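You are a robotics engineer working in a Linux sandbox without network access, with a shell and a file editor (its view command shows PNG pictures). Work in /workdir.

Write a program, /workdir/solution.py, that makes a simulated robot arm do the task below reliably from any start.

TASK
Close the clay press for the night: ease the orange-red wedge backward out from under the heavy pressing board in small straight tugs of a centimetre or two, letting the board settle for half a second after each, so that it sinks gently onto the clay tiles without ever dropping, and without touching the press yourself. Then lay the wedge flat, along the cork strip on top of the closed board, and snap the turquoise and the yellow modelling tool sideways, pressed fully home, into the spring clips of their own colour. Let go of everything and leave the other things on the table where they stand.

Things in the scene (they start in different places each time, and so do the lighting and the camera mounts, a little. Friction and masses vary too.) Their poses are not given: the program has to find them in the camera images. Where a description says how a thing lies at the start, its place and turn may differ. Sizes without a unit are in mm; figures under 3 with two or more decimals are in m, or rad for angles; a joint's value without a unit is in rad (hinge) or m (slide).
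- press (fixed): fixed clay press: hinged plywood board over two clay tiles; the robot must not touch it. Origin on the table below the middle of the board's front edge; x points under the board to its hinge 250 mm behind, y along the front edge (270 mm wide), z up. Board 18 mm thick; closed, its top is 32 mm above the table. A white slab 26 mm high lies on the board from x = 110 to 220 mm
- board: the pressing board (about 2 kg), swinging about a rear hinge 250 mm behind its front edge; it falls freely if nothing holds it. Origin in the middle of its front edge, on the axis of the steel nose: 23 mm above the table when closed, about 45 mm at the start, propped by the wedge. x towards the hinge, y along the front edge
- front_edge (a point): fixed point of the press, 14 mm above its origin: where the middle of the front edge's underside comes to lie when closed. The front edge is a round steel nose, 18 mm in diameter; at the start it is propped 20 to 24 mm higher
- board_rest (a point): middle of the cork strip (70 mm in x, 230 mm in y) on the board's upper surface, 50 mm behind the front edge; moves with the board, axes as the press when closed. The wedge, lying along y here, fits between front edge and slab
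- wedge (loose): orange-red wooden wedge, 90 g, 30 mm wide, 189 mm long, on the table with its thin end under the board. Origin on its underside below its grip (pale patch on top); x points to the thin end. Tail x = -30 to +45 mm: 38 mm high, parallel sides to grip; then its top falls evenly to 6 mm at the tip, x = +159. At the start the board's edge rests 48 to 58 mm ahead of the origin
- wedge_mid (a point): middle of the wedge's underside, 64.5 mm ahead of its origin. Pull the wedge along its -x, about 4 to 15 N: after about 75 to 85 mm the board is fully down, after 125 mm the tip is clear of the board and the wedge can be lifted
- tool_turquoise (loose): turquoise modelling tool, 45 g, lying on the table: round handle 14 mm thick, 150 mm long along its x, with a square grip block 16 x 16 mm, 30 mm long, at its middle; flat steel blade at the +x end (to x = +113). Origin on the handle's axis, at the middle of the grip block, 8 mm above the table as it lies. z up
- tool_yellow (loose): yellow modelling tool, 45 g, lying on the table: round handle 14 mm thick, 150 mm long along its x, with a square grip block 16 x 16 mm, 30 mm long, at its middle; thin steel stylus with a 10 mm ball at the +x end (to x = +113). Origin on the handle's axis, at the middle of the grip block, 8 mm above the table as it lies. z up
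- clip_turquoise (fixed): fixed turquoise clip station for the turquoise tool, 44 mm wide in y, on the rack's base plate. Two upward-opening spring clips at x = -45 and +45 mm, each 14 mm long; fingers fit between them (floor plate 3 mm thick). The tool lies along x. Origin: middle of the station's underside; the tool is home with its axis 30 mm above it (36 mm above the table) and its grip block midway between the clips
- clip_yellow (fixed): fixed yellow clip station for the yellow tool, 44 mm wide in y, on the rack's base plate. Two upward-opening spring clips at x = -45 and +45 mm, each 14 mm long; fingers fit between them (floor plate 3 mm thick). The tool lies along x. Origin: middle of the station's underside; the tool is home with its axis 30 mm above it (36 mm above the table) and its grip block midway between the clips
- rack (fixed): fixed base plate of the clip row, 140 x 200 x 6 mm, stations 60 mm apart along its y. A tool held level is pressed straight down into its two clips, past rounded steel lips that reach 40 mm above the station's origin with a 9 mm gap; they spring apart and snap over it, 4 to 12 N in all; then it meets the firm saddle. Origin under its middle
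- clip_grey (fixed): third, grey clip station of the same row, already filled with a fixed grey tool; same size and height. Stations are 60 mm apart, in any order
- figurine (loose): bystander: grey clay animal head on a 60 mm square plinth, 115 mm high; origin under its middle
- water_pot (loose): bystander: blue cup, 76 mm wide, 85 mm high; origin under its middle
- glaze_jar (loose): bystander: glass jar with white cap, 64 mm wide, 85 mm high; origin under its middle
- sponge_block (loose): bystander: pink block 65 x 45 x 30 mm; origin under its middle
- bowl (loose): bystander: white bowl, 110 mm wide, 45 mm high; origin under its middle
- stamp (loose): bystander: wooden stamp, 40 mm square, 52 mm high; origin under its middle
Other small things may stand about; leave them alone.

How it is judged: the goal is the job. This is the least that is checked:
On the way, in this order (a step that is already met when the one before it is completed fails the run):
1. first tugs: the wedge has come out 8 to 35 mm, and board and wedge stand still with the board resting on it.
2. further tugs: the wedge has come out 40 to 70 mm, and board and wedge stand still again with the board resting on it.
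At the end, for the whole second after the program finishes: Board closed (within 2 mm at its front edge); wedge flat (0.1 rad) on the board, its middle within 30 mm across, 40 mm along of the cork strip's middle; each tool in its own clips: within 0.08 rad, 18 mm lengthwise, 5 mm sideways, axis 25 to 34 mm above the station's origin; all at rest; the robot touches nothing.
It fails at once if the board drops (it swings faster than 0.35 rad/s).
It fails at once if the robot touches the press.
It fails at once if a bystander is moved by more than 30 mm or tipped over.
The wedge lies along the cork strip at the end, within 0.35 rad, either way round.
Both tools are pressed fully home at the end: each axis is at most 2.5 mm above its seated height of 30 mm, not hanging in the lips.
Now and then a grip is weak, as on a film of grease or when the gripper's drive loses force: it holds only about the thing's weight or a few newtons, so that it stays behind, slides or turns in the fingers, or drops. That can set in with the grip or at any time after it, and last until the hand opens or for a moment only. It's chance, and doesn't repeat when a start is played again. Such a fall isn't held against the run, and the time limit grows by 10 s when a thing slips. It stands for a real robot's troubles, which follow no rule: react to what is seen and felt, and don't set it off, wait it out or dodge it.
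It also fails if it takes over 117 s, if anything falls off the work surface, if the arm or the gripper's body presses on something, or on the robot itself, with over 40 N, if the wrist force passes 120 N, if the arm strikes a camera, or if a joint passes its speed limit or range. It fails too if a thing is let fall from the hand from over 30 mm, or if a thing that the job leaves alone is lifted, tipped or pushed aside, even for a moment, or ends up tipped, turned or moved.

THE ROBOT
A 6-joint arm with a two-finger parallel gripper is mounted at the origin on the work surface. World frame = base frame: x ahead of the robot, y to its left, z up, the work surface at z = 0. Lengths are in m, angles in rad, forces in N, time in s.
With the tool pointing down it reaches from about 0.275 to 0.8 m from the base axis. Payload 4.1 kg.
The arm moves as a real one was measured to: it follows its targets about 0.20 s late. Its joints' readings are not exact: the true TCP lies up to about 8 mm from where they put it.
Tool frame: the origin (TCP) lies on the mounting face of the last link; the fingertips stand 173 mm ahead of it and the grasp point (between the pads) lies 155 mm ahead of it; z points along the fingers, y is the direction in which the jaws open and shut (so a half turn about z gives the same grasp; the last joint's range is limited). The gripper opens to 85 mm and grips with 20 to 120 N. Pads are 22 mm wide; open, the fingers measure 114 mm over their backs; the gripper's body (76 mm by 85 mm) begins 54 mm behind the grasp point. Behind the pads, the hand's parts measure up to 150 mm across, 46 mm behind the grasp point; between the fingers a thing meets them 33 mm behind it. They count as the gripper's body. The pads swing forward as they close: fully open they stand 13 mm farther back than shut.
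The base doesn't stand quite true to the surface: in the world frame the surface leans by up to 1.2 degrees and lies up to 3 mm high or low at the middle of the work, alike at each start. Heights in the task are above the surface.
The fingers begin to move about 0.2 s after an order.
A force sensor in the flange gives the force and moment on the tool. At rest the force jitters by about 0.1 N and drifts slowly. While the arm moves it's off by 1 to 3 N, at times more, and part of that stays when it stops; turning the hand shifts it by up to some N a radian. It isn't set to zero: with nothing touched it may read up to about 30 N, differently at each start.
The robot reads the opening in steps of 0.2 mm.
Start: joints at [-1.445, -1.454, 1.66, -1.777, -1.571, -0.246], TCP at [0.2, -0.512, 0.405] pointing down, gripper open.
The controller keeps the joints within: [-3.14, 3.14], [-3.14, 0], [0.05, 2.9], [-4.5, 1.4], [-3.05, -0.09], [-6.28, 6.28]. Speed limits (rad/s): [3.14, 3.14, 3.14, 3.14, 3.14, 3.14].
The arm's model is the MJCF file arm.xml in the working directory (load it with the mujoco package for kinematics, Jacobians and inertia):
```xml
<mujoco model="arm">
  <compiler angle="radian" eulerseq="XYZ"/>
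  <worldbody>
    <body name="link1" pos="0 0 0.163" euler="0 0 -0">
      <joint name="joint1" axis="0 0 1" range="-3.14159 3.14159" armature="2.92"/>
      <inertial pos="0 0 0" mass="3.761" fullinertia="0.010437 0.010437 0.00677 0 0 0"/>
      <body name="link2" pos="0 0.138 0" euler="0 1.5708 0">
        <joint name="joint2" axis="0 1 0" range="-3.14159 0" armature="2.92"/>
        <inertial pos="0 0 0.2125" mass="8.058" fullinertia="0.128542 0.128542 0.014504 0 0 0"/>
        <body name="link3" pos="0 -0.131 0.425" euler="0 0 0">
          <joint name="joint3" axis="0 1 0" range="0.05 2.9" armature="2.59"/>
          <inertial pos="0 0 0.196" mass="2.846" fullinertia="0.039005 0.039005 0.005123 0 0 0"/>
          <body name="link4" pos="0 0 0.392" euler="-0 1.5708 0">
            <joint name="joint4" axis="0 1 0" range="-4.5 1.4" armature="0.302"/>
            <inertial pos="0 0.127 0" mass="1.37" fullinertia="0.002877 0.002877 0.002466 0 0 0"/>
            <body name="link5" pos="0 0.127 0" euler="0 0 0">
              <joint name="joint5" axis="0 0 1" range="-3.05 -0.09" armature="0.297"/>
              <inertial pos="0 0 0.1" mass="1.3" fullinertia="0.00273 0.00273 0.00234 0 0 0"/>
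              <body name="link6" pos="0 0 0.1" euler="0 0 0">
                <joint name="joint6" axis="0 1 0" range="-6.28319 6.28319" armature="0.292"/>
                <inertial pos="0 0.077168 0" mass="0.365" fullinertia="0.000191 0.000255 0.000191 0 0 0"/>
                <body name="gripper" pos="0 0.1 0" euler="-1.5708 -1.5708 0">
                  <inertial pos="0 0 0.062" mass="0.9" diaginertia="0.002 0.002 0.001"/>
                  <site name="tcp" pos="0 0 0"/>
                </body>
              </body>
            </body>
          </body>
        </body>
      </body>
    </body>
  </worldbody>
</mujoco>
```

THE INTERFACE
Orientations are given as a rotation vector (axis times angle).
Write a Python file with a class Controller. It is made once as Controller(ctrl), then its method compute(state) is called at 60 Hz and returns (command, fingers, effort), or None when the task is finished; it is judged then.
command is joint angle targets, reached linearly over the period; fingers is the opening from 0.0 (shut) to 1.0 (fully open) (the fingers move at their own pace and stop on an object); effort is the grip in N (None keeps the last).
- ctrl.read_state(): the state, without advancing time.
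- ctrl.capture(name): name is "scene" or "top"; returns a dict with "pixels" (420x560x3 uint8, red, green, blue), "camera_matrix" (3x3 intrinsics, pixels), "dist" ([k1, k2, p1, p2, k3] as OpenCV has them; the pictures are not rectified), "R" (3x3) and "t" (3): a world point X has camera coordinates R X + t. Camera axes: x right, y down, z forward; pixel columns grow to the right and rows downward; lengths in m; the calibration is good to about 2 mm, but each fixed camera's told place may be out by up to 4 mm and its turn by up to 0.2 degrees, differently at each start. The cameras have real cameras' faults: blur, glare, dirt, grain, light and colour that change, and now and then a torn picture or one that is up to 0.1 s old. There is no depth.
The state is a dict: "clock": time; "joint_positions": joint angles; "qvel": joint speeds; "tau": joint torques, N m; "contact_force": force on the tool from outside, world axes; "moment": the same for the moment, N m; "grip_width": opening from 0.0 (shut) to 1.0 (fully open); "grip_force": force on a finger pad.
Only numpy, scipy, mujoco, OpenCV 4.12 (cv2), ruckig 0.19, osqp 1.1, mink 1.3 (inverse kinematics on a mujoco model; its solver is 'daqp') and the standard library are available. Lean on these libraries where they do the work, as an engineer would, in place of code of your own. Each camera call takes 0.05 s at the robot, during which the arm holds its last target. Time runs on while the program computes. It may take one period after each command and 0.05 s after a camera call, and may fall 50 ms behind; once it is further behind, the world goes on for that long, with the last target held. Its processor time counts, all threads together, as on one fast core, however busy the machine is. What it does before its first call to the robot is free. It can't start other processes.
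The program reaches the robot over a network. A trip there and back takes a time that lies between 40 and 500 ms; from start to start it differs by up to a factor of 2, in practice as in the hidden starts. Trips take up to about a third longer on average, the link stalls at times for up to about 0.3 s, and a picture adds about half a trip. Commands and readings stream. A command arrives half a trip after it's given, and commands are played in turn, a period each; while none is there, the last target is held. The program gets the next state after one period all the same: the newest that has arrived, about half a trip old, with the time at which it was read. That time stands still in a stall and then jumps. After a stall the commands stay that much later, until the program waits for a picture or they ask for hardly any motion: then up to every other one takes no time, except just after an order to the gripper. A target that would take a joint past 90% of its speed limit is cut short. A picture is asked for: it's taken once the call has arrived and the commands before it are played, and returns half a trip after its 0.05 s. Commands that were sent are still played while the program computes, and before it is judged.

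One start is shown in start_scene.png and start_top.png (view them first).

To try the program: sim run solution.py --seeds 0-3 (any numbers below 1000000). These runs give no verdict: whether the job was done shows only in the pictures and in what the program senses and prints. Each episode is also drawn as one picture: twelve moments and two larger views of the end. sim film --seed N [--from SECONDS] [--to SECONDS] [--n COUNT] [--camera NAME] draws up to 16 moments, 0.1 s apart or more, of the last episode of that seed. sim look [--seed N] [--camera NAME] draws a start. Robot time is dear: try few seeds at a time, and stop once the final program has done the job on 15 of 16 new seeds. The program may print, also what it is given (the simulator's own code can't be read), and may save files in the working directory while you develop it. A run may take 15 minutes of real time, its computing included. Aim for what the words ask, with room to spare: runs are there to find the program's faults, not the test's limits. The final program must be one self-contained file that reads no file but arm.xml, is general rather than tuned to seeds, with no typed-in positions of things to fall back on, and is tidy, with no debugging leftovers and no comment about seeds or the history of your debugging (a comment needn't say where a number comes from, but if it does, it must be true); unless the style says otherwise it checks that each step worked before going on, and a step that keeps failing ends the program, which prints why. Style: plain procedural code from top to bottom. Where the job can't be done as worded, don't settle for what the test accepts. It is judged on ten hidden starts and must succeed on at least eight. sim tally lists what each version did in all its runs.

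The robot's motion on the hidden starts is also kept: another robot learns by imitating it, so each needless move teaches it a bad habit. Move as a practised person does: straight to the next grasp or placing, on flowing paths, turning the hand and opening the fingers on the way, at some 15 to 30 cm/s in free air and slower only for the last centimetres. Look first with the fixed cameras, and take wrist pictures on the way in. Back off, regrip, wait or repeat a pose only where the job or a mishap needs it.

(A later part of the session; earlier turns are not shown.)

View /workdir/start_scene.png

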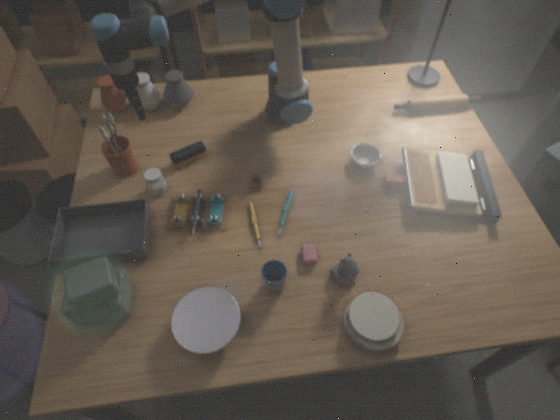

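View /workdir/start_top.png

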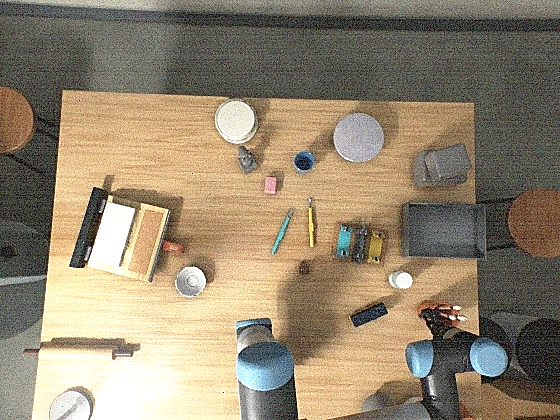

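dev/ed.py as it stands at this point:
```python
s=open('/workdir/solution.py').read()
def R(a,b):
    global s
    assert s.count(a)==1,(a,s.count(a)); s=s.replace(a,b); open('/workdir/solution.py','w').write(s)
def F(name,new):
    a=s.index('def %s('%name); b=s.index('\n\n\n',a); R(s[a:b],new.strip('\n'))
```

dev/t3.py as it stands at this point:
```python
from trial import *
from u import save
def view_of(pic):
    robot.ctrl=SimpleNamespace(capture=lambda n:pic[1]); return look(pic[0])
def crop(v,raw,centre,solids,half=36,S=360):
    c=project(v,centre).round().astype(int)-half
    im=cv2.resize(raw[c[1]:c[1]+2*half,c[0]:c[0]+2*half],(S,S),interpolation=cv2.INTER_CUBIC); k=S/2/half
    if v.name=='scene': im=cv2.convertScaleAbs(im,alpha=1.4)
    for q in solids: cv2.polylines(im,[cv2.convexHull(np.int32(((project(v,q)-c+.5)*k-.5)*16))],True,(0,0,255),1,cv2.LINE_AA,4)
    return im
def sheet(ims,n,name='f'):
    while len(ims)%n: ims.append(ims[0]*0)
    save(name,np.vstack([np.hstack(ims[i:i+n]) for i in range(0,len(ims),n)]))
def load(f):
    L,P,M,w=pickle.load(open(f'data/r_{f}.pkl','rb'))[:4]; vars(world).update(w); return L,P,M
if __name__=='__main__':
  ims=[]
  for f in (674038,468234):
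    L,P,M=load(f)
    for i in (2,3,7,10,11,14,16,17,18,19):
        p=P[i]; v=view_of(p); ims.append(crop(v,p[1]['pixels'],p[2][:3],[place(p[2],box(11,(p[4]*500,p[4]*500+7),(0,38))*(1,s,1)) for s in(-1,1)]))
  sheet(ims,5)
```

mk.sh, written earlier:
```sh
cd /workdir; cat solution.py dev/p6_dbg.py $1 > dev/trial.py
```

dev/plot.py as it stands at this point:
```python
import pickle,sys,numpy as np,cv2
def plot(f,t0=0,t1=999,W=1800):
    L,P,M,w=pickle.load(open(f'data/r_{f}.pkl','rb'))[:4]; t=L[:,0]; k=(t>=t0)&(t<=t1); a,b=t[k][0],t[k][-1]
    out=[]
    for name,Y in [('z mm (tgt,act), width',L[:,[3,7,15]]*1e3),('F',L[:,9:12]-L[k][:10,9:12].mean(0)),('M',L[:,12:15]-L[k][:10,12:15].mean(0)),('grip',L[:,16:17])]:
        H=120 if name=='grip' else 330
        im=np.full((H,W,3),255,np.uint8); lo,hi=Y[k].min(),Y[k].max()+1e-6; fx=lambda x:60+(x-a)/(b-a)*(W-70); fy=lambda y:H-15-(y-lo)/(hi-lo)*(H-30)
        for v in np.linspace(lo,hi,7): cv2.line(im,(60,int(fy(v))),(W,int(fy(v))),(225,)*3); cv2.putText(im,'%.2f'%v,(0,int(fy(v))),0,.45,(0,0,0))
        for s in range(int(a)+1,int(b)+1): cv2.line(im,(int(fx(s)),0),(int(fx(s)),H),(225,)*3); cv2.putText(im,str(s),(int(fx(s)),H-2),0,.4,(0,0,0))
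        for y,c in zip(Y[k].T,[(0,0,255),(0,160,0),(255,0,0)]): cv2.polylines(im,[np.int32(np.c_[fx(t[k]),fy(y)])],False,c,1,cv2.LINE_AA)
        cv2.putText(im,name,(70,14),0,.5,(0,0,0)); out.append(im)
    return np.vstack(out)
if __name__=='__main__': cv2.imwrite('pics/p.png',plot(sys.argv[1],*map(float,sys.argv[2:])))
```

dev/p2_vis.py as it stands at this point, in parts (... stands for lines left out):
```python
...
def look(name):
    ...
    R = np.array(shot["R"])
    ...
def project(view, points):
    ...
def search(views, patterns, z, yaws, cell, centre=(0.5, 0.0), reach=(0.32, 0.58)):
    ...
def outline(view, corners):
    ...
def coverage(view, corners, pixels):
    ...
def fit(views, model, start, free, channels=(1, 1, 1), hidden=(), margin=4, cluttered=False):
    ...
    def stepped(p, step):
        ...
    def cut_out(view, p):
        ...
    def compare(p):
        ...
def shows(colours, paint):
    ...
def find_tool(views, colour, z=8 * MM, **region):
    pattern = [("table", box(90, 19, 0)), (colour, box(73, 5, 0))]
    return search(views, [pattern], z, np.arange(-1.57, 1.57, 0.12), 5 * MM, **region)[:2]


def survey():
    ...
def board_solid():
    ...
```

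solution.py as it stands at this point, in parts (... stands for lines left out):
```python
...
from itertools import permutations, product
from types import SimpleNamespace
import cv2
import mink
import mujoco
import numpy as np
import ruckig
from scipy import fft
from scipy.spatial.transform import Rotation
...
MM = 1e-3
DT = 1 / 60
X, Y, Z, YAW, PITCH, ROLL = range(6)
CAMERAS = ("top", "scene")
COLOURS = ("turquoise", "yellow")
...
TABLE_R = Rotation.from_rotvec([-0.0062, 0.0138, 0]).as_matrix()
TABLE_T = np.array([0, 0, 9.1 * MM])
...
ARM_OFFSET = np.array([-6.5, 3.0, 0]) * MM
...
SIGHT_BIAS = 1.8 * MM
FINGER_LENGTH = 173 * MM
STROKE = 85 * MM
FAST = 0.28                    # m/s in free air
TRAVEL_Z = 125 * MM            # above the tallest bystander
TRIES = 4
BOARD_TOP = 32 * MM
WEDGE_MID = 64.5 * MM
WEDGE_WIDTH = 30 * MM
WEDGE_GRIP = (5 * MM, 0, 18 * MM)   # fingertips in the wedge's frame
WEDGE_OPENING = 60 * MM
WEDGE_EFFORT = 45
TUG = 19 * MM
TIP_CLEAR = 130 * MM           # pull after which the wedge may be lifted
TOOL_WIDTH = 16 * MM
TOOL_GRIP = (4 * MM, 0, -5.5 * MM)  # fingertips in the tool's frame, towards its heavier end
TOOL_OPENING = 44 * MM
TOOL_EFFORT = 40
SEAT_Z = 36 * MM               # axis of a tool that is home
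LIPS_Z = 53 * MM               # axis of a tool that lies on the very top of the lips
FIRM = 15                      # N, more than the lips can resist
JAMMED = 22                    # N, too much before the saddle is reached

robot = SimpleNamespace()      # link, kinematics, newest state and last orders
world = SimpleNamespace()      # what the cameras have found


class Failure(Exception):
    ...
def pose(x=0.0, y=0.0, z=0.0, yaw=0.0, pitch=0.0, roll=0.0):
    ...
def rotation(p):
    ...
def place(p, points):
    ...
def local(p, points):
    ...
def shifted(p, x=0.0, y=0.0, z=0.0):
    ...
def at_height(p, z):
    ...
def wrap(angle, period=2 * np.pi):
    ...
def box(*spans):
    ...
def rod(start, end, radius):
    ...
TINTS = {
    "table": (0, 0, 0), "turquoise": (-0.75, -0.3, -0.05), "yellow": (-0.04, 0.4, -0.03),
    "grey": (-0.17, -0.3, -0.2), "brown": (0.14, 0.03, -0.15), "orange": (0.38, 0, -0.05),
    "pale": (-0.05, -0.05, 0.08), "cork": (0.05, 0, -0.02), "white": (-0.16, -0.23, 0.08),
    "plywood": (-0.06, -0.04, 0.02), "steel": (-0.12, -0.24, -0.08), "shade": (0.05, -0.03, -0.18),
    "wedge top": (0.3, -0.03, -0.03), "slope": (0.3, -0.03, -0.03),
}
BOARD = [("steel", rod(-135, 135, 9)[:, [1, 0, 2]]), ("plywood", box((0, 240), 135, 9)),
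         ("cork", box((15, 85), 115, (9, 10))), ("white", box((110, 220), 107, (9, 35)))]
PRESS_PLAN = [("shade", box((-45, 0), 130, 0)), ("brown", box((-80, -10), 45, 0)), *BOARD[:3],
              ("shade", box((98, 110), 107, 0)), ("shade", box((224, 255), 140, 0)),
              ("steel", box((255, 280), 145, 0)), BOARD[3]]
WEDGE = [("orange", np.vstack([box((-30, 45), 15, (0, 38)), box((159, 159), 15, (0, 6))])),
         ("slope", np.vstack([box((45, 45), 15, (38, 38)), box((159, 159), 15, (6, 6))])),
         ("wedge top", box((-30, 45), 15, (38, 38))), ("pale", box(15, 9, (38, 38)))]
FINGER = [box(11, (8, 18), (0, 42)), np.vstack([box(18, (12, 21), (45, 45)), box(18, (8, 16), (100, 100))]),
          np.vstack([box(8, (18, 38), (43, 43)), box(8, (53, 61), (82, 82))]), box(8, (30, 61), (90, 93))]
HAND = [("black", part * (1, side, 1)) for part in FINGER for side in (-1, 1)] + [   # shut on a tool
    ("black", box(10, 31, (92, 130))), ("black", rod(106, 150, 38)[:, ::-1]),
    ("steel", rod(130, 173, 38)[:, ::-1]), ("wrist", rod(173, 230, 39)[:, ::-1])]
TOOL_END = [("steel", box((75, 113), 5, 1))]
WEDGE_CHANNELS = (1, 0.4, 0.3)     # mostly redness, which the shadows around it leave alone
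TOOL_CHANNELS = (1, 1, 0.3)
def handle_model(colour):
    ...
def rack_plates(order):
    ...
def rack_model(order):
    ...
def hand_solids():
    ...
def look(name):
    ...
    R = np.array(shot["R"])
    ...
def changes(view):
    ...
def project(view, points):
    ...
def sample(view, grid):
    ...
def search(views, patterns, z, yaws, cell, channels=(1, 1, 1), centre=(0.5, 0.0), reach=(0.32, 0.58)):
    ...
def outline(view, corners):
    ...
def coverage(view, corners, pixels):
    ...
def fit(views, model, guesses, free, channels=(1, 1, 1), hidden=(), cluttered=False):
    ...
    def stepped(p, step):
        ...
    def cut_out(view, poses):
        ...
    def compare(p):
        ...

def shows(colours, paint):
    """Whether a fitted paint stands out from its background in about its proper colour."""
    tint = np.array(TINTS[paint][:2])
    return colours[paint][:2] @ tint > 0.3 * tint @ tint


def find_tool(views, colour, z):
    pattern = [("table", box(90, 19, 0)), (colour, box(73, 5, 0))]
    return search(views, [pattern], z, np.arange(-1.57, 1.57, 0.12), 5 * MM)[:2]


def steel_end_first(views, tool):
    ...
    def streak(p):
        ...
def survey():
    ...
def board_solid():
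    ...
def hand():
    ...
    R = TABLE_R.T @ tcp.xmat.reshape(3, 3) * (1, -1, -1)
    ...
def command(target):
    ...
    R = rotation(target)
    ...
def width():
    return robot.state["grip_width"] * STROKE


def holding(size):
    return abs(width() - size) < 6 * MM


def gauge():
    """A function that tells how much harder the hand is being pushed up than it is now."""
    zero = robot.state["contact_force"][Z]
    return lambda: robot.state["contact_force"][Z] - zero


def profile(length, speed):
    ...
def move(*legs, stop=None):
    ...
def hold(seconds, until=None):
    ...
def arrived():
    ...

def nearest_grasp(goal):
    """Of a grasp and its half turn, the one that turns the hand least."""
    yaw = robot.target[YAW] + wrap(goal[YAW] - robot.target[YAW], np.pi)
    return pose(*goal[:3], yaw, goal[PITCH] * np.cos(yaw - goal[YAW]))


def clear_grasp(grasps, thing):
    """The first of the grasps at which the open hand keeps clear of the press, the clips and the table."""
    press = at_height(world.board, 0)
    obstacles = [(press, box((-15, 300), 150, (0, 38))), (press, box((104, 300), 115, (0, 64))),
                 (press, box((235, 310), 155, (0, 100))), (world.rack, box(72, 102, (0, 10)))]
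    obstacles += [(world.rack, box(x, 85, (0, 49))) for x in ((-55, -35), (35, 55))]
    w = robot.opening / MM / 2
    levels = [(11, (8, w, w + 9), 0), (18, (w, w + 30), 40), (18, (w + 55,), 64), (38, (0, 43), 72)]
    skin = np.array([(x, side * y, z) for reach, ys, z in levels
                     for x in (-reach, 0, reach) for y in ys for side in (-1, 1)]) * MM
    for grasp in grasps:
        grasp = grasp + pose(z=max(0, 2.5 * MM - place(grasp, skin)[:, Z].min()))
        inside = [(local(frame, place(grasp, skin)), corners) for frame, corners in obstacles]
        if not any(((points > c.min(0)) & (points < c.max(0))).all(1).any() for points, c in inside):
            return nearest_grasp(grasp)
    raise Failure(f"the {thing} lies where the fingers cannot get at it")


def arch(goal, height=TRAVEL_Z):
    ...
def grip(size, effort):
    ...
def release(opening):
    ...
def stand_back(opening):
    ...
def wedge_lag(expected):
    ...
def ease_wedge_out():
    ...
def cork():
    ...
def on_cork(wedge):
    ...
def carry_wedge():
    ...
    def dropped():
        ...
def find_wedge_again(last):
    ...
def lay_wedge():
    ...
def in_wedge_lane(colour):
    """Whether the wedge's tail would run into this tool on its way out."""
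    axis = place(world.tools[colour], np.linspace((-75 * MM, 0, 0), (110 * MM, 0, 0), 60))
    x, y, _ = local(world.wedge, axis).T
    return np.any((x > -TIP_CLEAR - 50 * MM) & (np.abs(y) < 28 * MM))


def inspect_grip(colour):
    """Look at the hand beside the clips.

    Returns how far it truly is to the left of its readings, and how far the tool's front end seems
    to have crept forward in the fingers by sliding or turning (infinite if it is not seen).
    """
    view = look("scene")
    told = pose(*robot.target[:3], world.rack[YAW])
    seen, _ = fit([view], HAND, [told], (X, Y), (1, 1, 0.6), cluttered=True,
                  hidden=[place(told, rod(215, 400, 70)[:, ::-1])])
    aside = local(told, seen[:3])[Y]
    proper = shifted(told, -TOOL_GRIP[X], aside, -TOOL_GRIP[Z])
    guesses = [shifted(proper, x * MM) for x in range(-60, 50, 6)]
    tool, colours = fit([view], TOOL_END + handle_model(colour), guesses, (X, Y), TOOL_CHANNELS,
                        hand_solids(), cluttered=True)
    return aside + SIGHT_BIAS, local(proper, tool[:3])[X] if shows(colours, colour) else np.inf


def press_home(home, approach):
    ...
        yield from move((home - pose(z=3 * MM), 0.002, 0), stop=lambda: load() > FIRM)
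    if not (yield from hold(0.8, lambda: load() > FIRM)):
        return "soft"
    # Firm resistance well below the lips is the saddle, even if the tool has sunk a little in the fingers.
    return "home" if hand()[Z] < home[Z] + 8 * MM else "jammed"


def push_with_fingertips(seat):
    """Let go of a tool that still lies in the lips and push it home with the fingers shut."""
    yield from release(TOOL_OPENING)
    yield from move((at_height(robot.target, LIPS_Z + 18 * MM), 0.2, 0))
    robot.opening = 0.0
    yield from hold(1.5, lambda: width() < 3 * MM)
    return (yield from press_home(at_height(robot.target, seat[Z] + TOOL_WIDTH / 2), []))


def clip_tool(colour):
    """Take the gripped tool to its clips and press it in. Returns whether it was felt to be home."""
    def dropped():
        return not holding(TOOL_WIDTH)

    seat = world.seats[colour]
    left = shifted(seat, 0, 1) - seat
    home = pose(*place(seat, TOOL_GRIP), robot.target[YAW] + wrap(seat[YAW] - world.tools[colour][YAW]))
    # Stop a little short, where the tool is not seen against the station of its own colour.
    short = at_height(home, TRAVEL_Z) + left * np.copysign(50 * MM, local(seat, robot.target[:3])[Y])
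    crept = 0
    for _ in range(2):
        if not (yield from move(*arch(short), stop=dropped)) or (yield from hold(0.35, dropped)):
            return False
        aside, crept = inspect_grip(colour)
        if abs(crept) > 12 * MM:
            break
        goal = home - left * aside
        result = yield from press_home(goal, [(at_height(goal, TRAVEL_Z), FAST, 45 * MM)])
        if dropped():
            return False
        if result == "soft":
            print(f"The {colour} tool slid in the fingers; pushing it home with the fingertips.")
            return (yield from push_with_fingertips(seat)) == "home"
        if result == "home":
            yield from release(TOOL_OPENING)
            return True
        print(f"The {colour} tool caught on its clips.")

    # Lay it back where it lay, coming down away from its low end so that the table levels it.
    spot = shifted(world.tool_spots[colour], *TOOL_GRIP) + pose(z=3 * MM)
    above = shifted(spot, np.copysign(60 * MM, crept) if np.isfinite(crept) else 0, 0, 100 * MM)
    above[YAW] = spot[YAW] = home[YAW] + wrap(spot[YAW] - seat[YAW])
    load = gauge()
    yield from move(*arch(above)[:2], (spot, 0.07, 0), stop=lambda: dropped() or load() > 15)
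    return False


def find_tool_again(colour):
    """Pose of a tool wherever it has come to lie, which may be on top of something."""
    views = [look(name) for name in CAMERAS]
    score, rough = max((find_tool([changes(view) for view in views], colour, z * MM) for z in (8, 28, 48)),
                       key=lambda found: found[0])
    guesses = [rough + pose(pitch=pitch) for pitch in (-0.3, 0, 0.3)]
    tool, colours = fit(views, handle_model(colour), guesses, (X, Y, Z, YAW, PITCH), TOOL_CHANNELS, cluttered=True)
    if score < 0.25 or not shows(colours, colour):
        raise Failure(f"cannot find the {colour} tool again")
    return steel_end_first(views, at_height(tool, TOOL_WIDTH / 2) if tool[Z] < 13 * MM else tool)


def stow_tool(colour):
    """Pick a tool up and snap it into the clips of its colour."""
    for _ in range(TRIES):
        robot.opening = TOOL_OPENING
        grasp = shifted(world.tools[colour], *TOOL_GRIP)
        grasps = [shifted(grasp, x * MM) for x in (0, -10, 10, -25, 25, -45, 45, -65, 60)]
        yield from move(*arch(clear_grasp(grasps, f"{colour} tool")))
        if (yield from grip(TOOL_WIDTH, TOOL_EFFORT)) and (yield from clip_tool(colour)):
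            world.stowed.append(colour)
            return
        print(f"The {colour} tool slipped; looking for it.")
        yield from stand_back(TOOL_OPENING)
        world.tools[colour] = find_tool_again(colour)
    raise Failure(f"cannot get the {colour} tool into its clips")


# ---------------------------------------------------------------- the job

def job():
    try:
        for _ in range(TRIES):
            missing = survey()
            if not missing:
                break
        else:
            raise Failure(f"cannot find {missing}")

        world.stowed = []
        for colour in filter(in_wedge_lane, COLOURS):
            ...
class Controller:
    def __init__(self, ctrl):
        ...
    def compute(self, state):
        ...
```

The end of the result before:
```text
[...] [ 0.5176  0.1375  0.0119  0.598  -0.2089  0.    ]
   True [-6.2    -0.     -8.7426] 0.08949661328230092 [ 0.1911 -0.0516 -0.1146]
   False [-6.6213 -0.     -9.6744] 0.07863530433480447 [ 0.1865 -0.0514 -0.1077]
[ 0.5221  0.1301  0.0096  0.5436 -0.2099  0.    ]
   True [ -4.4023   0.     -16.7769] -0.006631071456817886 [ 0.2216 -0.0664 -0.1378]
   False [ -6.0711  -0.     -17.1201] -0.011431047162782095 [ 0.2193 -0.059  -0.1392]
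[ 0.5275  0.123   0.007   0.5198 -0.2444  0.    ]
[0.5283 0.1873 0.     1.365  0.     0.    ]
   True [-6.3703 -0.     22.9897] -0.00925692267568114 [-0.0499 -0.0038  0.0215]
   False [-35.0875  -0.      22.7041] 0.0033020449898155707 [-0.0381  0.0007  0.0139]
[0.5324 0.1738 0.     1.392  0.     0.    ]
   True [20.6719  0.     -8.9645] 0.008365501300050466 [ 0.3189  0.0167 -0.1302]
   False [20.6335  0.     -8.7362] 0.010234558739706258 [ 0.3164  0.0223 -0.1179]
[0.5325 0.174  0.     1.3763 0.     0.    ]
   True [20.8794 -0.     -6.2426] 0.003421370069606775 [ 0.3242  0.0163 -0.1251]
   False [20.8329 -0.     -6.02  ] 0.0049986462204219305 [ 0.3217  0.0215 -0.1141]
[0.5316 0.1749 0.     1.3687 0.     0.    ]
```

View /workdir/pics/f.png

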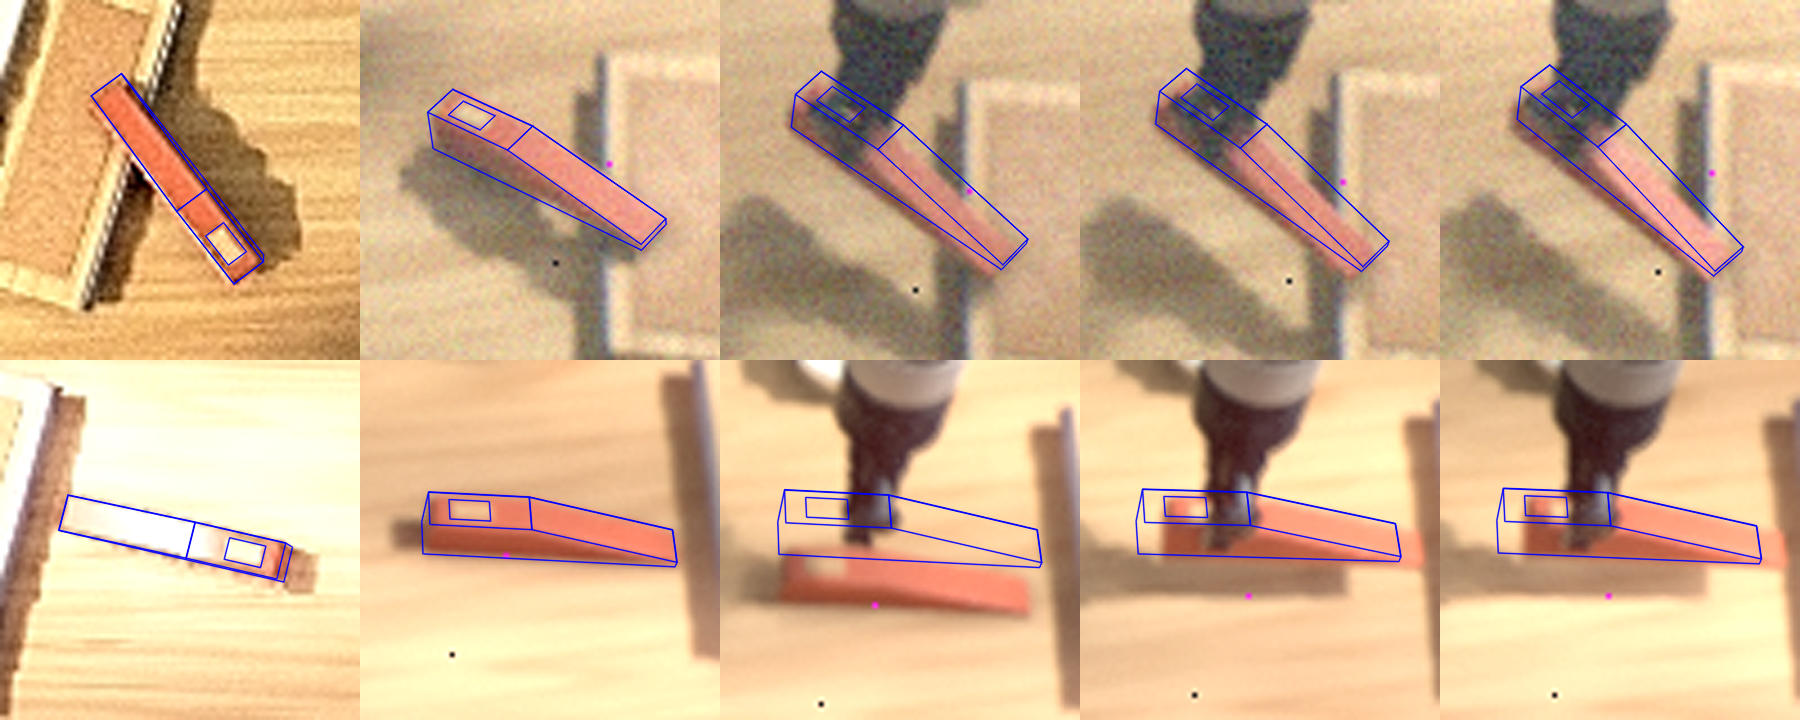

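```bash
cd /workdir/dev; python - <<'E'
from ed import R,F
F("carry_wedge",'''
def over_board(points):
    x, y, _ = local(world.board, points).T
    return (x > 0) & (np.abs(y) < 135 * MM)


def carry_wedge():
    """Take the gripped wedge to the cork strip and let go. Returns whether it is seen lying there."""
    def dropped():
        return not holding(WEDGE_WIDTH)

    source = robot.target
    fingers = local(world.wedge, source[:3])
    lifted = at_height(source, max(BOARD_TOP + fingers[Z], source[Z]) + 34 * MM)
    if not (yield from move((lifted, 0.2, 0), stop=dropped)) or (yield from hold(0.3, dropped)):
        return False

    # A drooping tip would catch under the board's nose, so see that the wedge has come up level.
    droops = [shifted(pose(*lifted[:3], world.wedge[YAW], pitch), *-fingers) for pitch in np.arange(0, 0.5, 0.11)]
    seen, colours = fit([look("scene")], WEDGE, droops, (X, Z, PITCH), WEDGE_CHANNELS, hand_solids())
    tip = place(seen, (159 * MM, 0, 0))
    if shows(colours, "orange") and (tip[Z] > BOARD_TOP + 10 * MM or over_board(tip)):
        rest = shifted(cork(), -WEDGE_MID)
        slid = local(droops[0], seen[:3])[X]
        goal = pose(*place(rest, fingers + (-slid, 0, 1.2 * MM)), source[YAW] + wrap(rest[YAW] - world.wedge[YAW]))
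        load = gauge()
        yield from move((at_height(goal, lifted[Z]), FAST, 20 * MM), (goal + pose(z=8 * MM), 0.15, 4 * MM),
                        (goal, 0.025, 0), stop=lambda: dropped() or load() > 12)
        if not dropped() and np.linalg.norm((robot.target - goal)[:3]) < 20 * MM:
            yield from hold(0.1)
            yield from release(WEDGE_WIDTH + 20 * MM)
            seen, colours = fit([look("scene")], WEDGE, [rest], (X, Y), WEDGE_CHANNELS, hand_solids())
            return shows(colours, "slope") and on_cork(seen)
    if not dropped():
        yield from move((lifted, FAST, 5 * MM), (source, 0.06, 0), stop=dropped)
    return False
''')
R("""        x, y, _ = local(world.board, place(wedge, np.linspace((-30 * MM, 0, 0), (159 * MM, 0, 0), 8))).T
        if z == 0 or np.any((x > -5 * MM) & (np.abs(y) < 140 * MM)):   # only the board can hold it up
""","""        if z == 0 or over_board(place(wedge, underside)).any():   # only the board can hold it up
""")
R("    guesses = []\n","    underside = box((-30, 159), 15, 0)\n    guesses = []\n")
R("""else 0)
    return wedge
""","""else 0)
    lowest = place(wedge, underside)[:, Z].min()
    return wedge - pose(z=lowest if lowest < 12 * MM else 0)
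""")
E
cd ..; sh dev/mk.sh dev/faults.py
echo '[["carry_wedge","np.linalg.norm((T-source)[:2])>.06",42,0.4],["clip_tool","T[2]>.1",26,0.4],["press_home","T[2]<.046",17,9]]' > dev/faults.json; sim run dev/trial.py --seeds 100
echo '[["carry_wedge","T[2]>.03",30.2,0.15],["clip_tool","T[2]>.1",15.0,0.15],["press_home","T[2]<.11",26,0.4]]' > dev/faults.json; sim run dev/trial.py --seeds 109
```

```text
seed 100: ran (66.85 s, 1.3 s of it while the program computed)
  peaks (forces smoothed over 0.04 s; joint_speed as a share of its limit): {'wrist_N': 75.05, 'joint_speed': 0.62}
  printed:
    16.73 ease_wedge_out [[-1, 0, -1, -2, 0, 0, 1], [0, 0, 1, 2, 1, 2, 2]]
    18.35   fit carry_wedge [ 1.5 -0.  -1.2] [ 0.    -0.026] [0.5  0.06]
    19.27 INJECT ['carry_wedge', 'np.linalg.norm((T-source)[:2])>.06', 42, 0.4]
    20.00 carry_wedge False
    The wedge slipped on its way to the cork strip; looking for it.
    22.12 find_wedge_again [ 0.5153  0.1435  0.0067  0.6582 -0.2239  0.    ]
    27.27   fit carry_wedge [-4.9  0.  -4.3] [0.    0.067] [0.51 0.14]
    30.18   fit carry_wedge [14.8 -7.5  0. ] [0. 0.] [0.53 0.3 ]
    30.18 carry_wedge True
    34.85 INJECT ['clip_tool', 'T[2]>.1', 26, 0.4]
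    The yellow tool slipped; looking for it.
    38.42 find_tool_again [ 0.5577 -0.0939  0.0182 -0.1681 -0.1058  0.    ]
    44.77   fit inspect_grip [-2.7 -3.6  0. ] [0. 0.] [ 0.59 -0.27]
    44.77 inspect_grip [-1.8  3.7]
    46.31 INJECT ['press_home', 'T[2]<.046', 17, 9]
    47.34 press_home home lips 23.8 side -7.2 end F [-4.5  2.3 23.8] M [ 0.97  1.35 -0.03] dz 7.3
    The turquoise tool slipped; looking for it.
    54.66 find_tool_again [ 0.4208 -0.1305  0.0139  0.1117 -0.08    0.    ]
    60.31   fit inspect_grip [-1.  -3.4  0. ] [0. 0.] [ 0.59 -0.21]
    60.31 inspect_grip [-1.6 -3. ]
    63.07 press_home home lips 44.9 side 2.5 end F [-18.1  11.2  44.9] M [ 3.15  4.81 -0.02] dz 5.3
    Done.
    log data/r_702671.pkl
seed 100 drawn, picture: /workdir/pics/film_35_100.png
1 run
seed 109: ran (44.09 s, 1.39 s of it while the program computed)
  peaks (forces smoothed over 0.04 s; joint_speed as a share of its limit): {'wrist_N': 100.6, 'joint_speed': 0.6}
  printed:
    17.24 ease_wedge_out [[1, 3, 1, 1, 2, 1, 1], [-1, 0, 0, 0, 0, 0, 0]]
    17.89 INJECT ['carry_wedge', 'T[2]>.03', 30.2, 0.15]
    18.55 carry_wedge False
    The wedge slipped on its way to the cork strip; looking for it.
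    21.38 find_wedge_again [0.5277 0.1866 0.     1.3495 0.     0.    ]
    26.62   fit carry_wedge [ 4.8  0.  -4.3] [0. 0.] [0.53 0.19]
    29.84   fit carry_wedge [ 0.8 -9.2  0. ] [0. 0.] [0.48 0.45]
    29.84 carry_wedge True
    35.17 INJECT ['clip_tool', 'T[2]>.1', 15.0, 0.15]
    36.73   fit inspect_grip [-0.5 -2.2  0. ] [0. 0.] [ 0.46 -0.25]
    36.73 inspect_grip [-0.4 -7. ]
    37.60 INJECT ['press_home', 'T[2]<.11', 26, 0.4]
    38.89 press_home jammed lips 43.3 side 0.0 end F [-12.    0.4  43.3] M [-0.16  3.69  0.  ] dz 14.8
    The turquoise tool slipped; looking for it.
    Giving up: cannot find the turquoise tool again.
    log data/r_922539.pkl
seed 109 drawn, picture: /workdir/pics/film_36_109.png
1 run
```

```bash
cd /workdir; cp data/r_702671.pkl data/r_5.pkl; cp data/r_922539.pkl data/r_6.pkl; sh dev/mk.sh; cat > dev/t15.py <<'E'
from t3 import *
from plot import plot
cv2.imwrite('pics/p.png',np.hstack([plot(5,41,66,1200),plot(6,33,42,600)]))
ims=[]
for f,cs in((5,[None,'yellow','turquoise']),(6,[None,'turquoise'])):
    L,P,M=load(f)
    for i,c in zip([i for i,p in enumerate(P) if i>2 and p[0]=='top'],cs):
        if c:
            robot.ctrl=SimpleNamespace(capture=lambda n:P[i+(n=='scene')][1]); V=[look(n) for n in CAMERAS]
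            print([find_tool([changes(v) for v in V],c,z*MM) for z in(8,28,48)])
            try: w=find_tool_again(c)
            except Failure as e: print(e); w=world.seats[c]
            print(w)
            for q in P[i:i+2]: ims.append(crop(view_of(q),q[1]['pixels'],w[:3],[place(w,c) for _,c in handle_model(c)],36,450))
sheet(ims,4)
E
python dev/t15.py
```

View /workdir/pics/f.png

View /workdir/pics/p.png

```text
[(0.5494570136070251, array([ 0.55 , -0.095,  0.008, -0.13 ,  0.   ,  0.   ])), (0.5501824021339417, array([ 0.56 , -0.095,  0.028, -0.13 ,  0.   ,  0.   ])), (0.5285679697990417, array([ 0.565, -0.1  ,  0.048, -0.13 ,  0.   ,  0.   ]))]
[ 0.5577 -0.0939  0.0182 -0.1681 -0.1058  0.    ]
[(0.7676182985305786, array([ 0.42 , -0.13 ,  0.008,  0.11 ,  0.   ,  0.   ])), (0.7564395666122437, array([ 0.43 , -0.13 ,  0.028,  0.11 ,  0.   ,  0.   ])), (0.7021641731262207, array([ 0.435, -0.13 ,  0.048,  0.11 ,  0.   ,  0.   ]))]
[ 0.4208 -0.1305  0.0139  0.1117 -0.08    0.    ]
[(0.3240944743156433, array([ 0.505,  0.39 ,  0.008, -0.13 ,  0.   ,  0.   ])), (0.32010695338249207, array([ 0.495,  0.385,  0.028, -0.13 ,  0.   ,  0.   ])), (0.3126245439052582, array([ 0.51 ,  0.375,  0.048, -0.13 ,  0.   ,  0.   ]))]
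cannot find the turquoise tool again
[ 0.459  -0.2965  0.036   0.0845  0.      0.    ]
```

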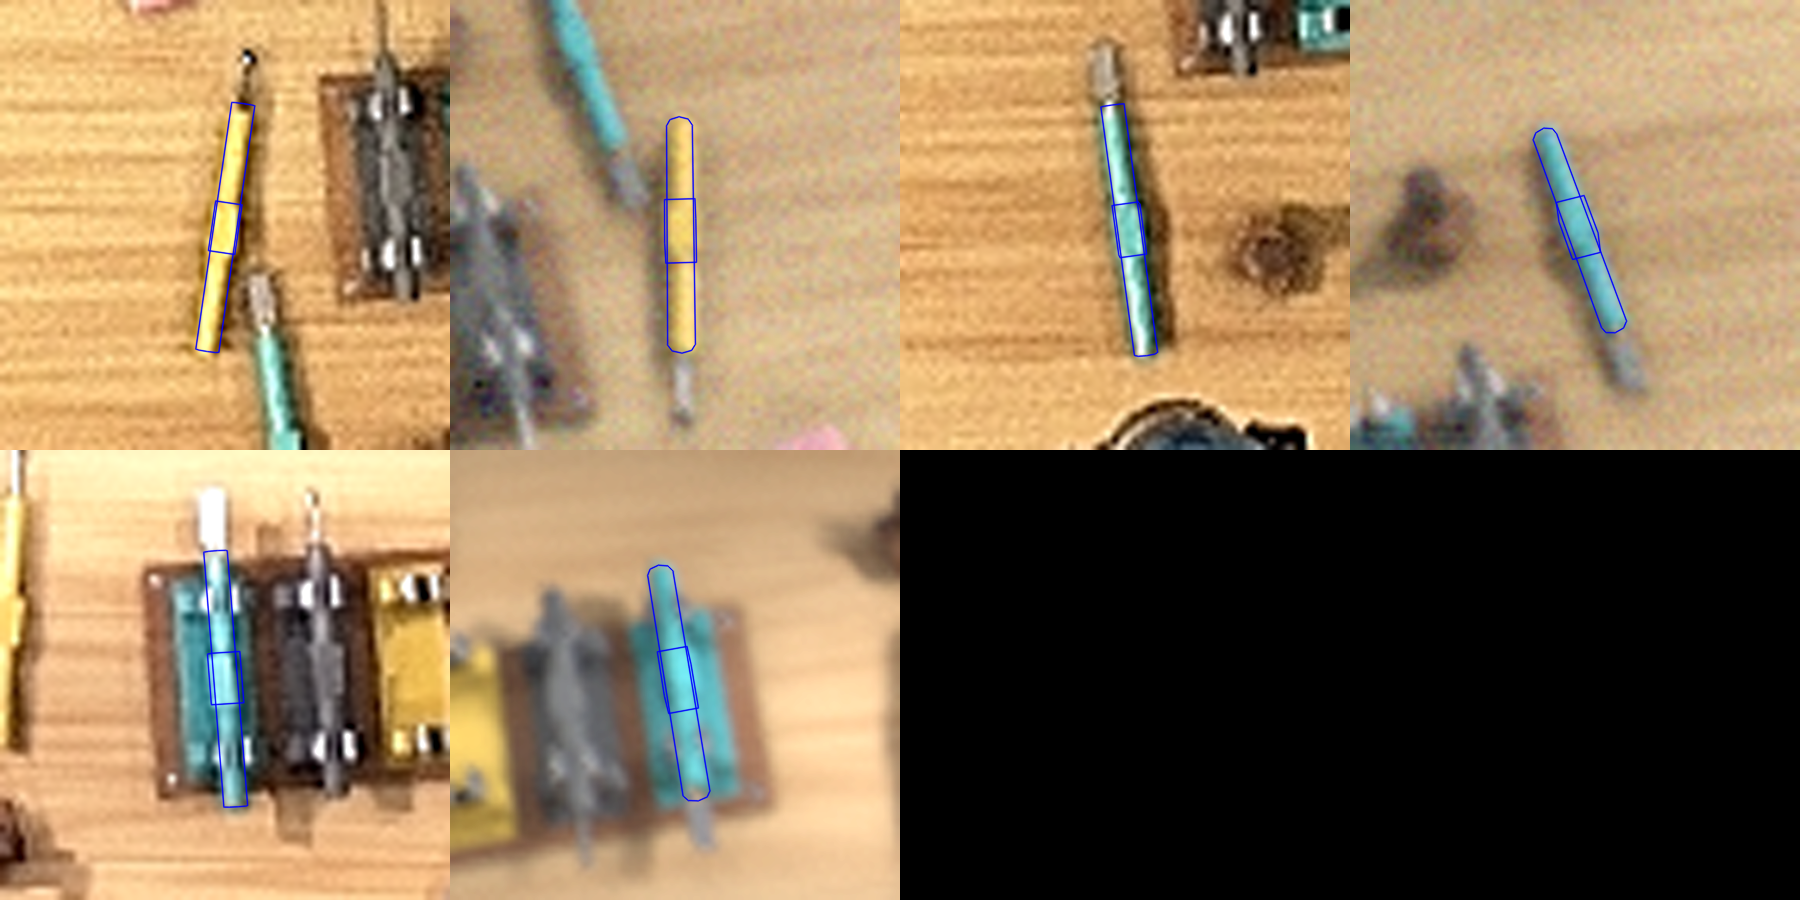

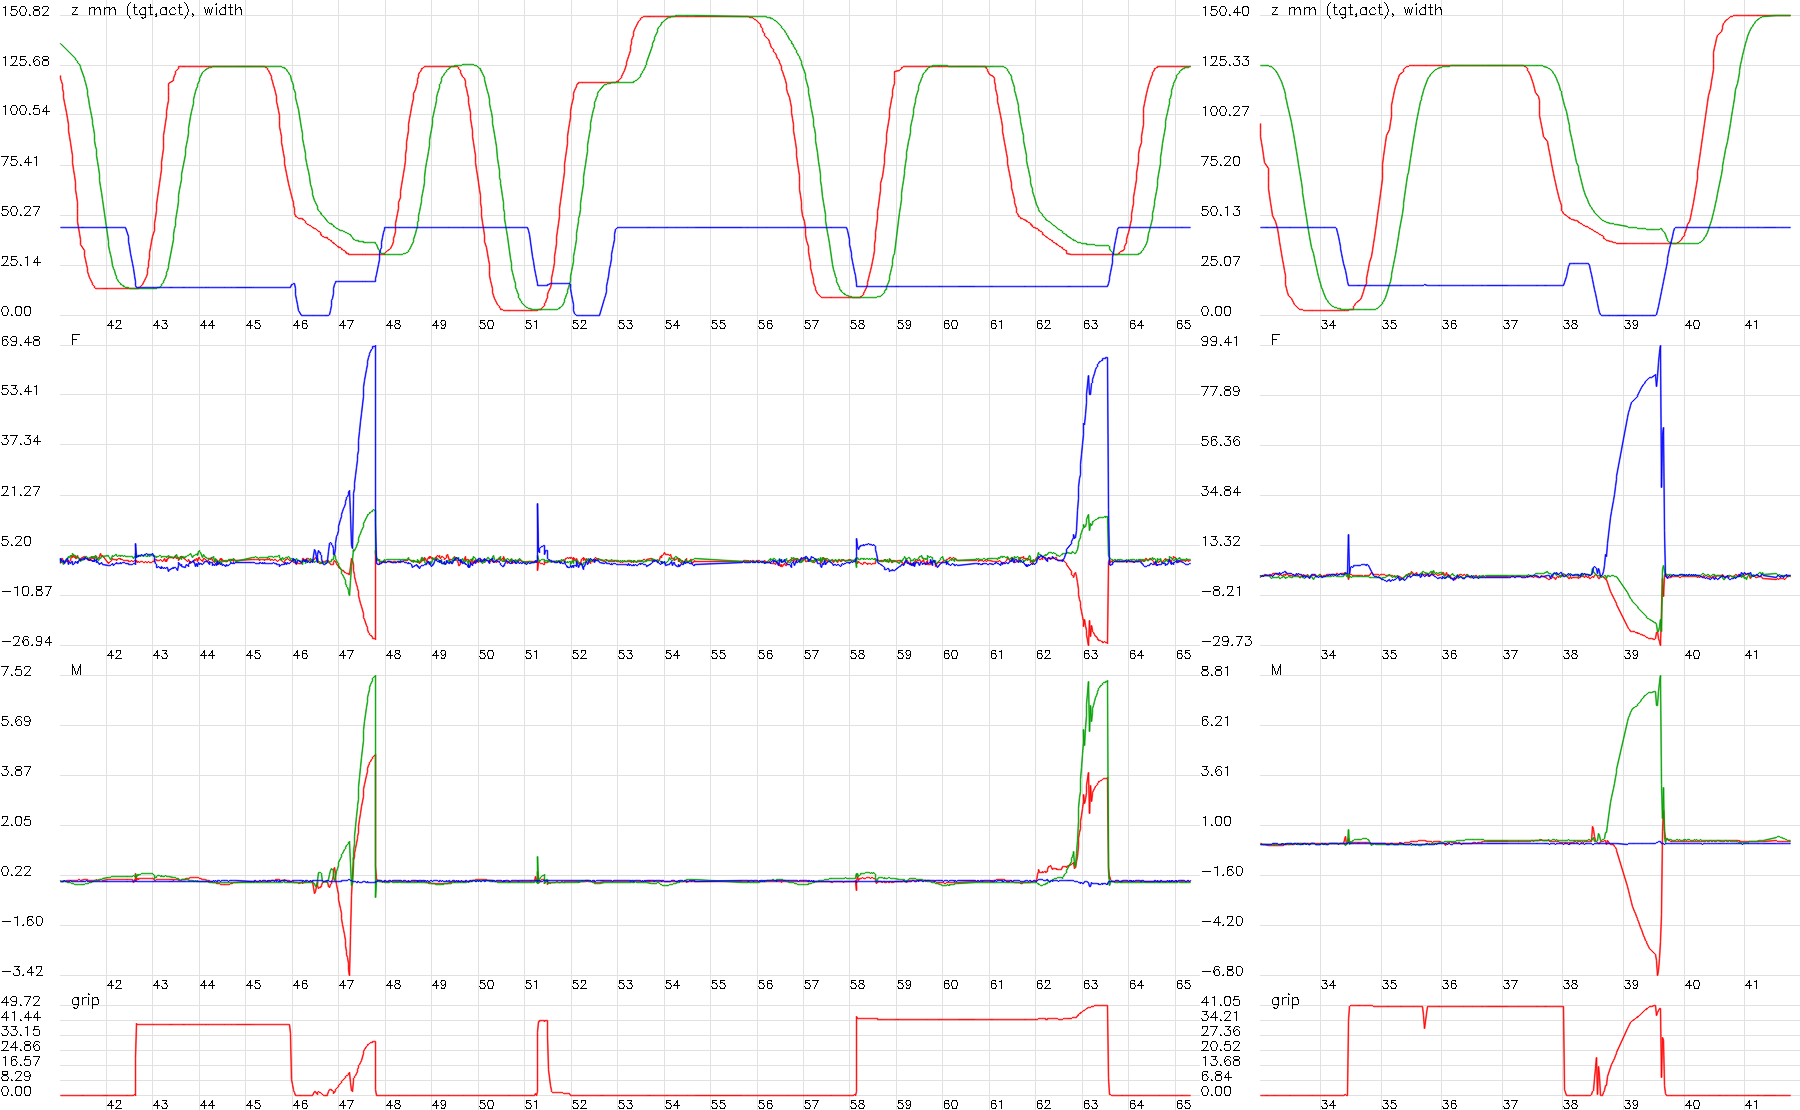

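```bash
cd /workdir/dev; python - <<'E'
from ed import R,F
R("JAMMED = 22 ","JAMMED = 17 ")
R("def gauge(",'''def gripping(size):
    return holding(size) and robot.state["grip_force"] > robot.effort / 4


def gauge(''')
R("""    if not (yield from move((lifted, 0.2, 0), stop=dropped)) or (yield from hold(0.3, dropped)):
        return False
""","""    if not (yield from move((lifted, 0.2, 0), stop=dropped)) or (yield from hold(0.3, dropped)):
        return False
""")
R("""    if shows(colours, "orange") and (tip""","""    if gripping(WEDGE_WIDTH) and shows(colours, "orange") and (tip""")
R("def inspect_grip(colour):","def inspect_grip(colour, fingers):")
R("shifted(told, -TOOL_GRIP[X], aside, -TOOL_GRIP[Z])","shifted(told, -fingers[X], aside, -fingers[Z])")
F("press_home",'''
def press_home(home, approach, dropped=lambda: False):
    """After the approach, press down to the hand's pose `home`. Returns "home", "jammed", "soft" or "dropped"."""
    load = gauge()
    above = home + pose(z=LIPS_Z - SEAT_Z + 1 * MM)
    if (yield from move(*approach, (above, 0.2, 1.5 * MM), (home, 0.016, 0), stop=lambda: load() > JAMMED or dropped())):
        yield from move((home - pose(z=3 * MM), 0.002, 0), stop=lambda: load() > FIRM)
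    firm = yield from hold(0.8, lambda: load() > FIRM or dropped())
    lost, reached = dropped(), hand()[Z]
    if load() > FIRM and reached > robot.target[Z] + 2.5 * MM:   # stopped early by something hard: ease off
        yield from move((at_height(robot.target, reached - 1.5 * MM), 0.1, 0))
    if lost or not firm:
        return "dropped" if lost else "soft"
    # Firm resistance well below the lips is the saddle, even if the tool has sunk a little in the fingers.
    return "home" if reached < home[Z] + 7 * MM else "jammed"
''')
F("push_with_fingertips",'''
def push_with_fingertips(above):
    """Push a tool that lies in its clips home with the fingers shut. Returns whether it was felt to be home."""
    yield from move(*arch(at_height(above, LIPS_Z + 18 * MM), max(robot.target[Z], LIPS_Z + 18 * MM)))
    robot.opening = 0.0
    yield from hold(1.5, lambda: width() < 3 * MM)
    return (yield from press_home(at_height(above, SEAT_Z + TOOL_WIDTH / 2), [])) == "home"
''')
F("clip_tool",'''
def clip_tool(colour):
    """Take the gripped tool to its clips and press it in. Returns whether it was felt to be home."""
    def dropped():
        return not holding(TOOL_WIDTH)

    tool, seat = world.tools[colour], world.seats[colour]
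    fingers = (local(tool, robot.target[:3])[X], 0, TOOL_GRIP[Z])
    left = shifted(seat, 0, 1) - seat
    home = pose(*place(seat, fingers), robot.target[YAW] + wrap(seat[YAW] - tool[YAW]))
    # Stop a little short, where the tool is not seen against the station of its own colour.
    short = at_height(home, TRAVEL_Z) + left * np.copysign(50 * MM, local(seat, robot.target[:3])[Y])
    crept = 0
    fits_between_clips = abs(fingers[X]) < 18 * MM
    for _ in range(3 if fits_between_clips else 0):
        there = yield from move(*arch(short), stop=lambda: not gripping(TOOL_WIDTH))
        if (yield from hold(0.35, dropped)):
            return False
        if not gripping(TOOL_WIDTH):
            break
        if not there:
            continue
        aside, crept = inspect_grip(colour, fingers)
        if abs(crept) > 12 * MM:
            break
        goal = home - left * aside
        result = yield from press_home(goal, [(at_height(goal, TRAVEL_Z), FAST, 45 * MM)], dropped)
        if result == "jammed":
            print(f"The {colour} tool caught on its clips.")
            continue
        yield from release(TOOL_OPENING)
        if result == "soft":
            print(f"The {colour} tool slid in the fingers; pushing it home with the fingertips.")
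            return (yield from push_with_fingertips(goal))
        return result == "home"

    # It needs a new grip. Lay it where it first lay, coming down away from its low end so that the table levels it.
    spot = shifted(world.tool_spots[colour], *fingers) + pose(z=3 * MM)
    above = shifted(spot, np.sign(crept) * 60 * MM if np.isfinite(crept) else 0, 0, 100 * MM)
    above[YAW] = spot[YAW] = home[YAW] + wrap(spot[YAW] - seat[YAW])
    load = gauge()
    yield from move(*arch(above)[:2], (spot, 0.07, 0), stop=lambda: dropped() or load() > FIRM)
    return False
''')
F("find_tool_again",'''
def find_tool_again(colour, last):
    """Pose of a tool that left the hand at about pose `last`: in its clips, on the rack or on the table."""
    views = [look(name) for name in CAMERAS]
    news = [changes(view) for view in views]
    model, tint = handle_model(colour), np.multiply(TINTS[colour], (1, 1, 0))

    # Over its own station only the handle's ends stand out.
    def ends_show(p):
        ends = np.array([[(side * x, 0, 0) for x in (64, 68, 72)] for side in (-1, 1)]) * MM
        return np.mean([sample(view, place(p, ends)) @ tint for view in news], (0, 2)).min() / (tint @ tint)

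    in_clips = [shifted(world.seats[colour], x * MM, 0, z * MM) for x in range(-12, 13, 4) for z in (0, 9)]
    if max(map(ends_show, in_clips)) > 0.2:
        return fit(views, model, in_clips, (X,), TOOL_CHANNELS, cluttered=True)[0]

    score, rough = max((find_tool(news, colour, z * MM, centre=last[:2], reach=(0.3, 0.36)) for z in (8, 28, 48)),
                       key=lambda found: found[0])
    guesses = [shifted(rough, x * MM) + pose(pitch=pitch) for pitch in (-0.3, 0, 0.3) for x in (-20, 0, 20)]
    tool, colours = fit(views, model, guesses, (X, Y, Z, YAW, PITCH), TOOL_CHANNELS, cluttered=True)
    if score < 0.2 or not shows(colours, colour):
        raise Failure(f"cannot find the {colour} tool again")
    x, y, _ = np.abs(local(world.rack, place(tool, np.linspace((-75 * MM, 0, 0), (75 * MM, 0, 0), 9)))).T
    if np.any((x < 70 * MM) & (y < 100 * MM)) or tool[Z] > 25 * MM:
        tool[Z] -= 5 * MM   # the pictures tell height poorly, and a deep grip is the safer one
    else:
        tool, _ = fit(views, model, [at_height(tool, TOOL_WIDTH / 2)], (X, Y, YAW), TOOL_CHANNELS, cluttered=True)
    return steel_end_first(views, tool)
''')
F("stow_tool",'''
def stow_tool(colour):
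    """Pick a tool up and snap it into the clips of its colour."""
    seat = world.seats[colour]
    others = [(world.tools[c], box((-77, 115), 10, 10)) for c in COLOURS if c != colour and c not in world.stowed]
    for _ in range(TRIES):
        tool = world.tools[colour]
        robot.opening = TOOL_OPENING
        if tool[YAW] == seat[YAW] and abs(local(seat, tool[:3])[X]) < 12 * MM:   # it has fallen into its clips
            home = yield from push_with_fingertips(nearest_grasp(tool))
        else:
            grasps = [shifted(tool, TOOL_GRIP[X] + x * MM, 0, TOOL_GRIP[Z] + z * MM)
                      for z in (0, 4, 8) for x in (0, -10, 10, -20, 25, -45, 45, -70, 62)]
            yield from move(*arch(clear_grasp(grasps, f"{colour} tool", others)))
            home = (yield from grip(TOOL_WIDTH, TOOL_EFFORT)) and (yield from clip_tool(colour))
        if home:
            world.stowed.append(colour)
            return
        print(f"The {colour} tool slipped; looking for it.")
        last = robot.target
        yield from stand_back(TOOL_OPENING)
        world.tools[colour] = find_tool_again(colour, last)
    raise Failure(f"cannot get the {colour} tool into its clips")
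''')
R("def find_tool(views, colour, z):","def find_tool(views, colour, z, **region):"); R("0.12), 5 * MM)","0.12), 5 * MM, **region)")
R("def clear_grasp(grasps, thing):","def clear_grasp(grasps, thing, others=()):")
R("box(72, 102, (0, 10)))]","box(72, 102, (0, 11))), *others]")
E
cd ..; sh dev/mk.sh; sed -i 's/w=find_tool_again(c)/w=find_tool_again(c,world.seats[c])/' dev/t15.py; python dev/t15.py | grep -v '^\[('; sh dev/mk.sh dev/faults.py
echo '[["press_home","T[2]<.046",17,9],["press_home","T[2]<.11 and T[2]>.08",26,0.4]]' > dev/faults.json; sim run dev/trial.py --seeds 103
echo '[["clip_tool","T[1]<world.rack[1]+.12",26,0.4],["clip_tool","T[2]>.1",15.4,0.12],["clip_tool","world.stowed and T[1]<world.rack[1]+.13",26,0.4]]' > dev/faults.json; sim run dev/trial.py --seeds 110
```

```text
[ 0.5493 -0.0927  0.008  -0.1712  0.      0.    ]
[ 0.4198 -0.1301  0.008   0.1195  0.      0.    ]
[ 0.4595 -0.2964  0.036   0.0845  0.      0.    ]
seed 103: ran (30.82 s, 0.81 s of it while the program computed)
  peaks (forces smoothed over 0.04 s; joint_speed as a share of its limit): {'wrist_N': 29.17, 'joint_speed': 0.31}
  printed:
    The turquoise tool lies in the wedge's way; putting it away first.
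    8.45   fit inspect_grip [2.5 1.6 0. ] [0. 0.] [ 0.47 -0.22]
    8.45 inspect_grip [ 3.4 -8. ]
    10.18 INJECT ['press_home', 'T[2]<.046', 17, 9]
    13.62 press_home soft lips 4.9 side 1.5 end F [-0.3  1.8  4.4] M [ 0.45  0.05 -0.02] dz -2.8
    The turquoise tool slid in the fingers; pushing it home with the fingertips.
    18.59 press_home home lips 5.3 side -0.2 end F [-5.8  3.6 17.6] M [ 0.92  1.77 -0.  ] dz -0.4
    The yellow tool lies in the wedge's way; putting it away first.
    23.92   fit inspect_grip [1.4 0.6 0. ] [0. 0.] [ 0.48 -0.16]
    23.92 inspect_grip [2.4 2.2]
    24.88 INJECT ['press_home', 'T[2]<.11 and T[2]>.08', 26, 0.4]
    25.72 press_home dropped lips 2.2 side 0.0 end F [ 0.9 -1.   0.1] M [-0.06 -0.02  0.01] dz 31.7
    The yellow tool slipped; looking for it.
    Giving up: cannot find the yellow tool again.
    log data/r_554790.pkl
seed 103 drawn, picture: /workdir/pics/film_37_103.png
1 run
seed 110: ran (44.06 s, 0.52 s of it while the program computed)
  peaks (forces smoothed over 0.04 s; joint_speed as a share of its limit): {'wrist_N': 6.96, 'joint_speed': 0.62}
  printed:
    The wedge did not come along; taking a new grip.
    20.03 ease_wedge_out [[17, 0, 2, 3, 2, 4, 4, 4], [-5, -7, -4, -3, -4, -4, -4, -4]]
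    21.59   fit carry_wedge [ 3.2  0.  -2.1] [0.   0.02] [0.56 0.13]
    24.87   fit carry_wedge [  9.2 -12.8   0. ] [0. 0.] [0.48 0.38]
    24.87 carry_wedge True
    The yellow tool slipped; looking for it.
    33.27 find_tool_again [ 0.5532 -0.0185  0.008  -0.4307  0.      0.    ]
    38.90 INJECT ['clip_tool', 'T[1]<world.rack[1]+.12', 26, 0.4]
    39.27 INJECT ['clip_tool', 'T[2]>.1', 15.4, 0.12]
    The yellow tool slipped; looking for it.
    41.84 find_tool_again [ 0.4609 -0.2465  0.008  -0.2529  0.      0.    ]
    Giving up: the yellow tool lies where the fingers cannot get at it.
    log data/r_429886.pkl
seed 110 drawn, picture: /workdir/pics/film_38_110.png
1 run
```

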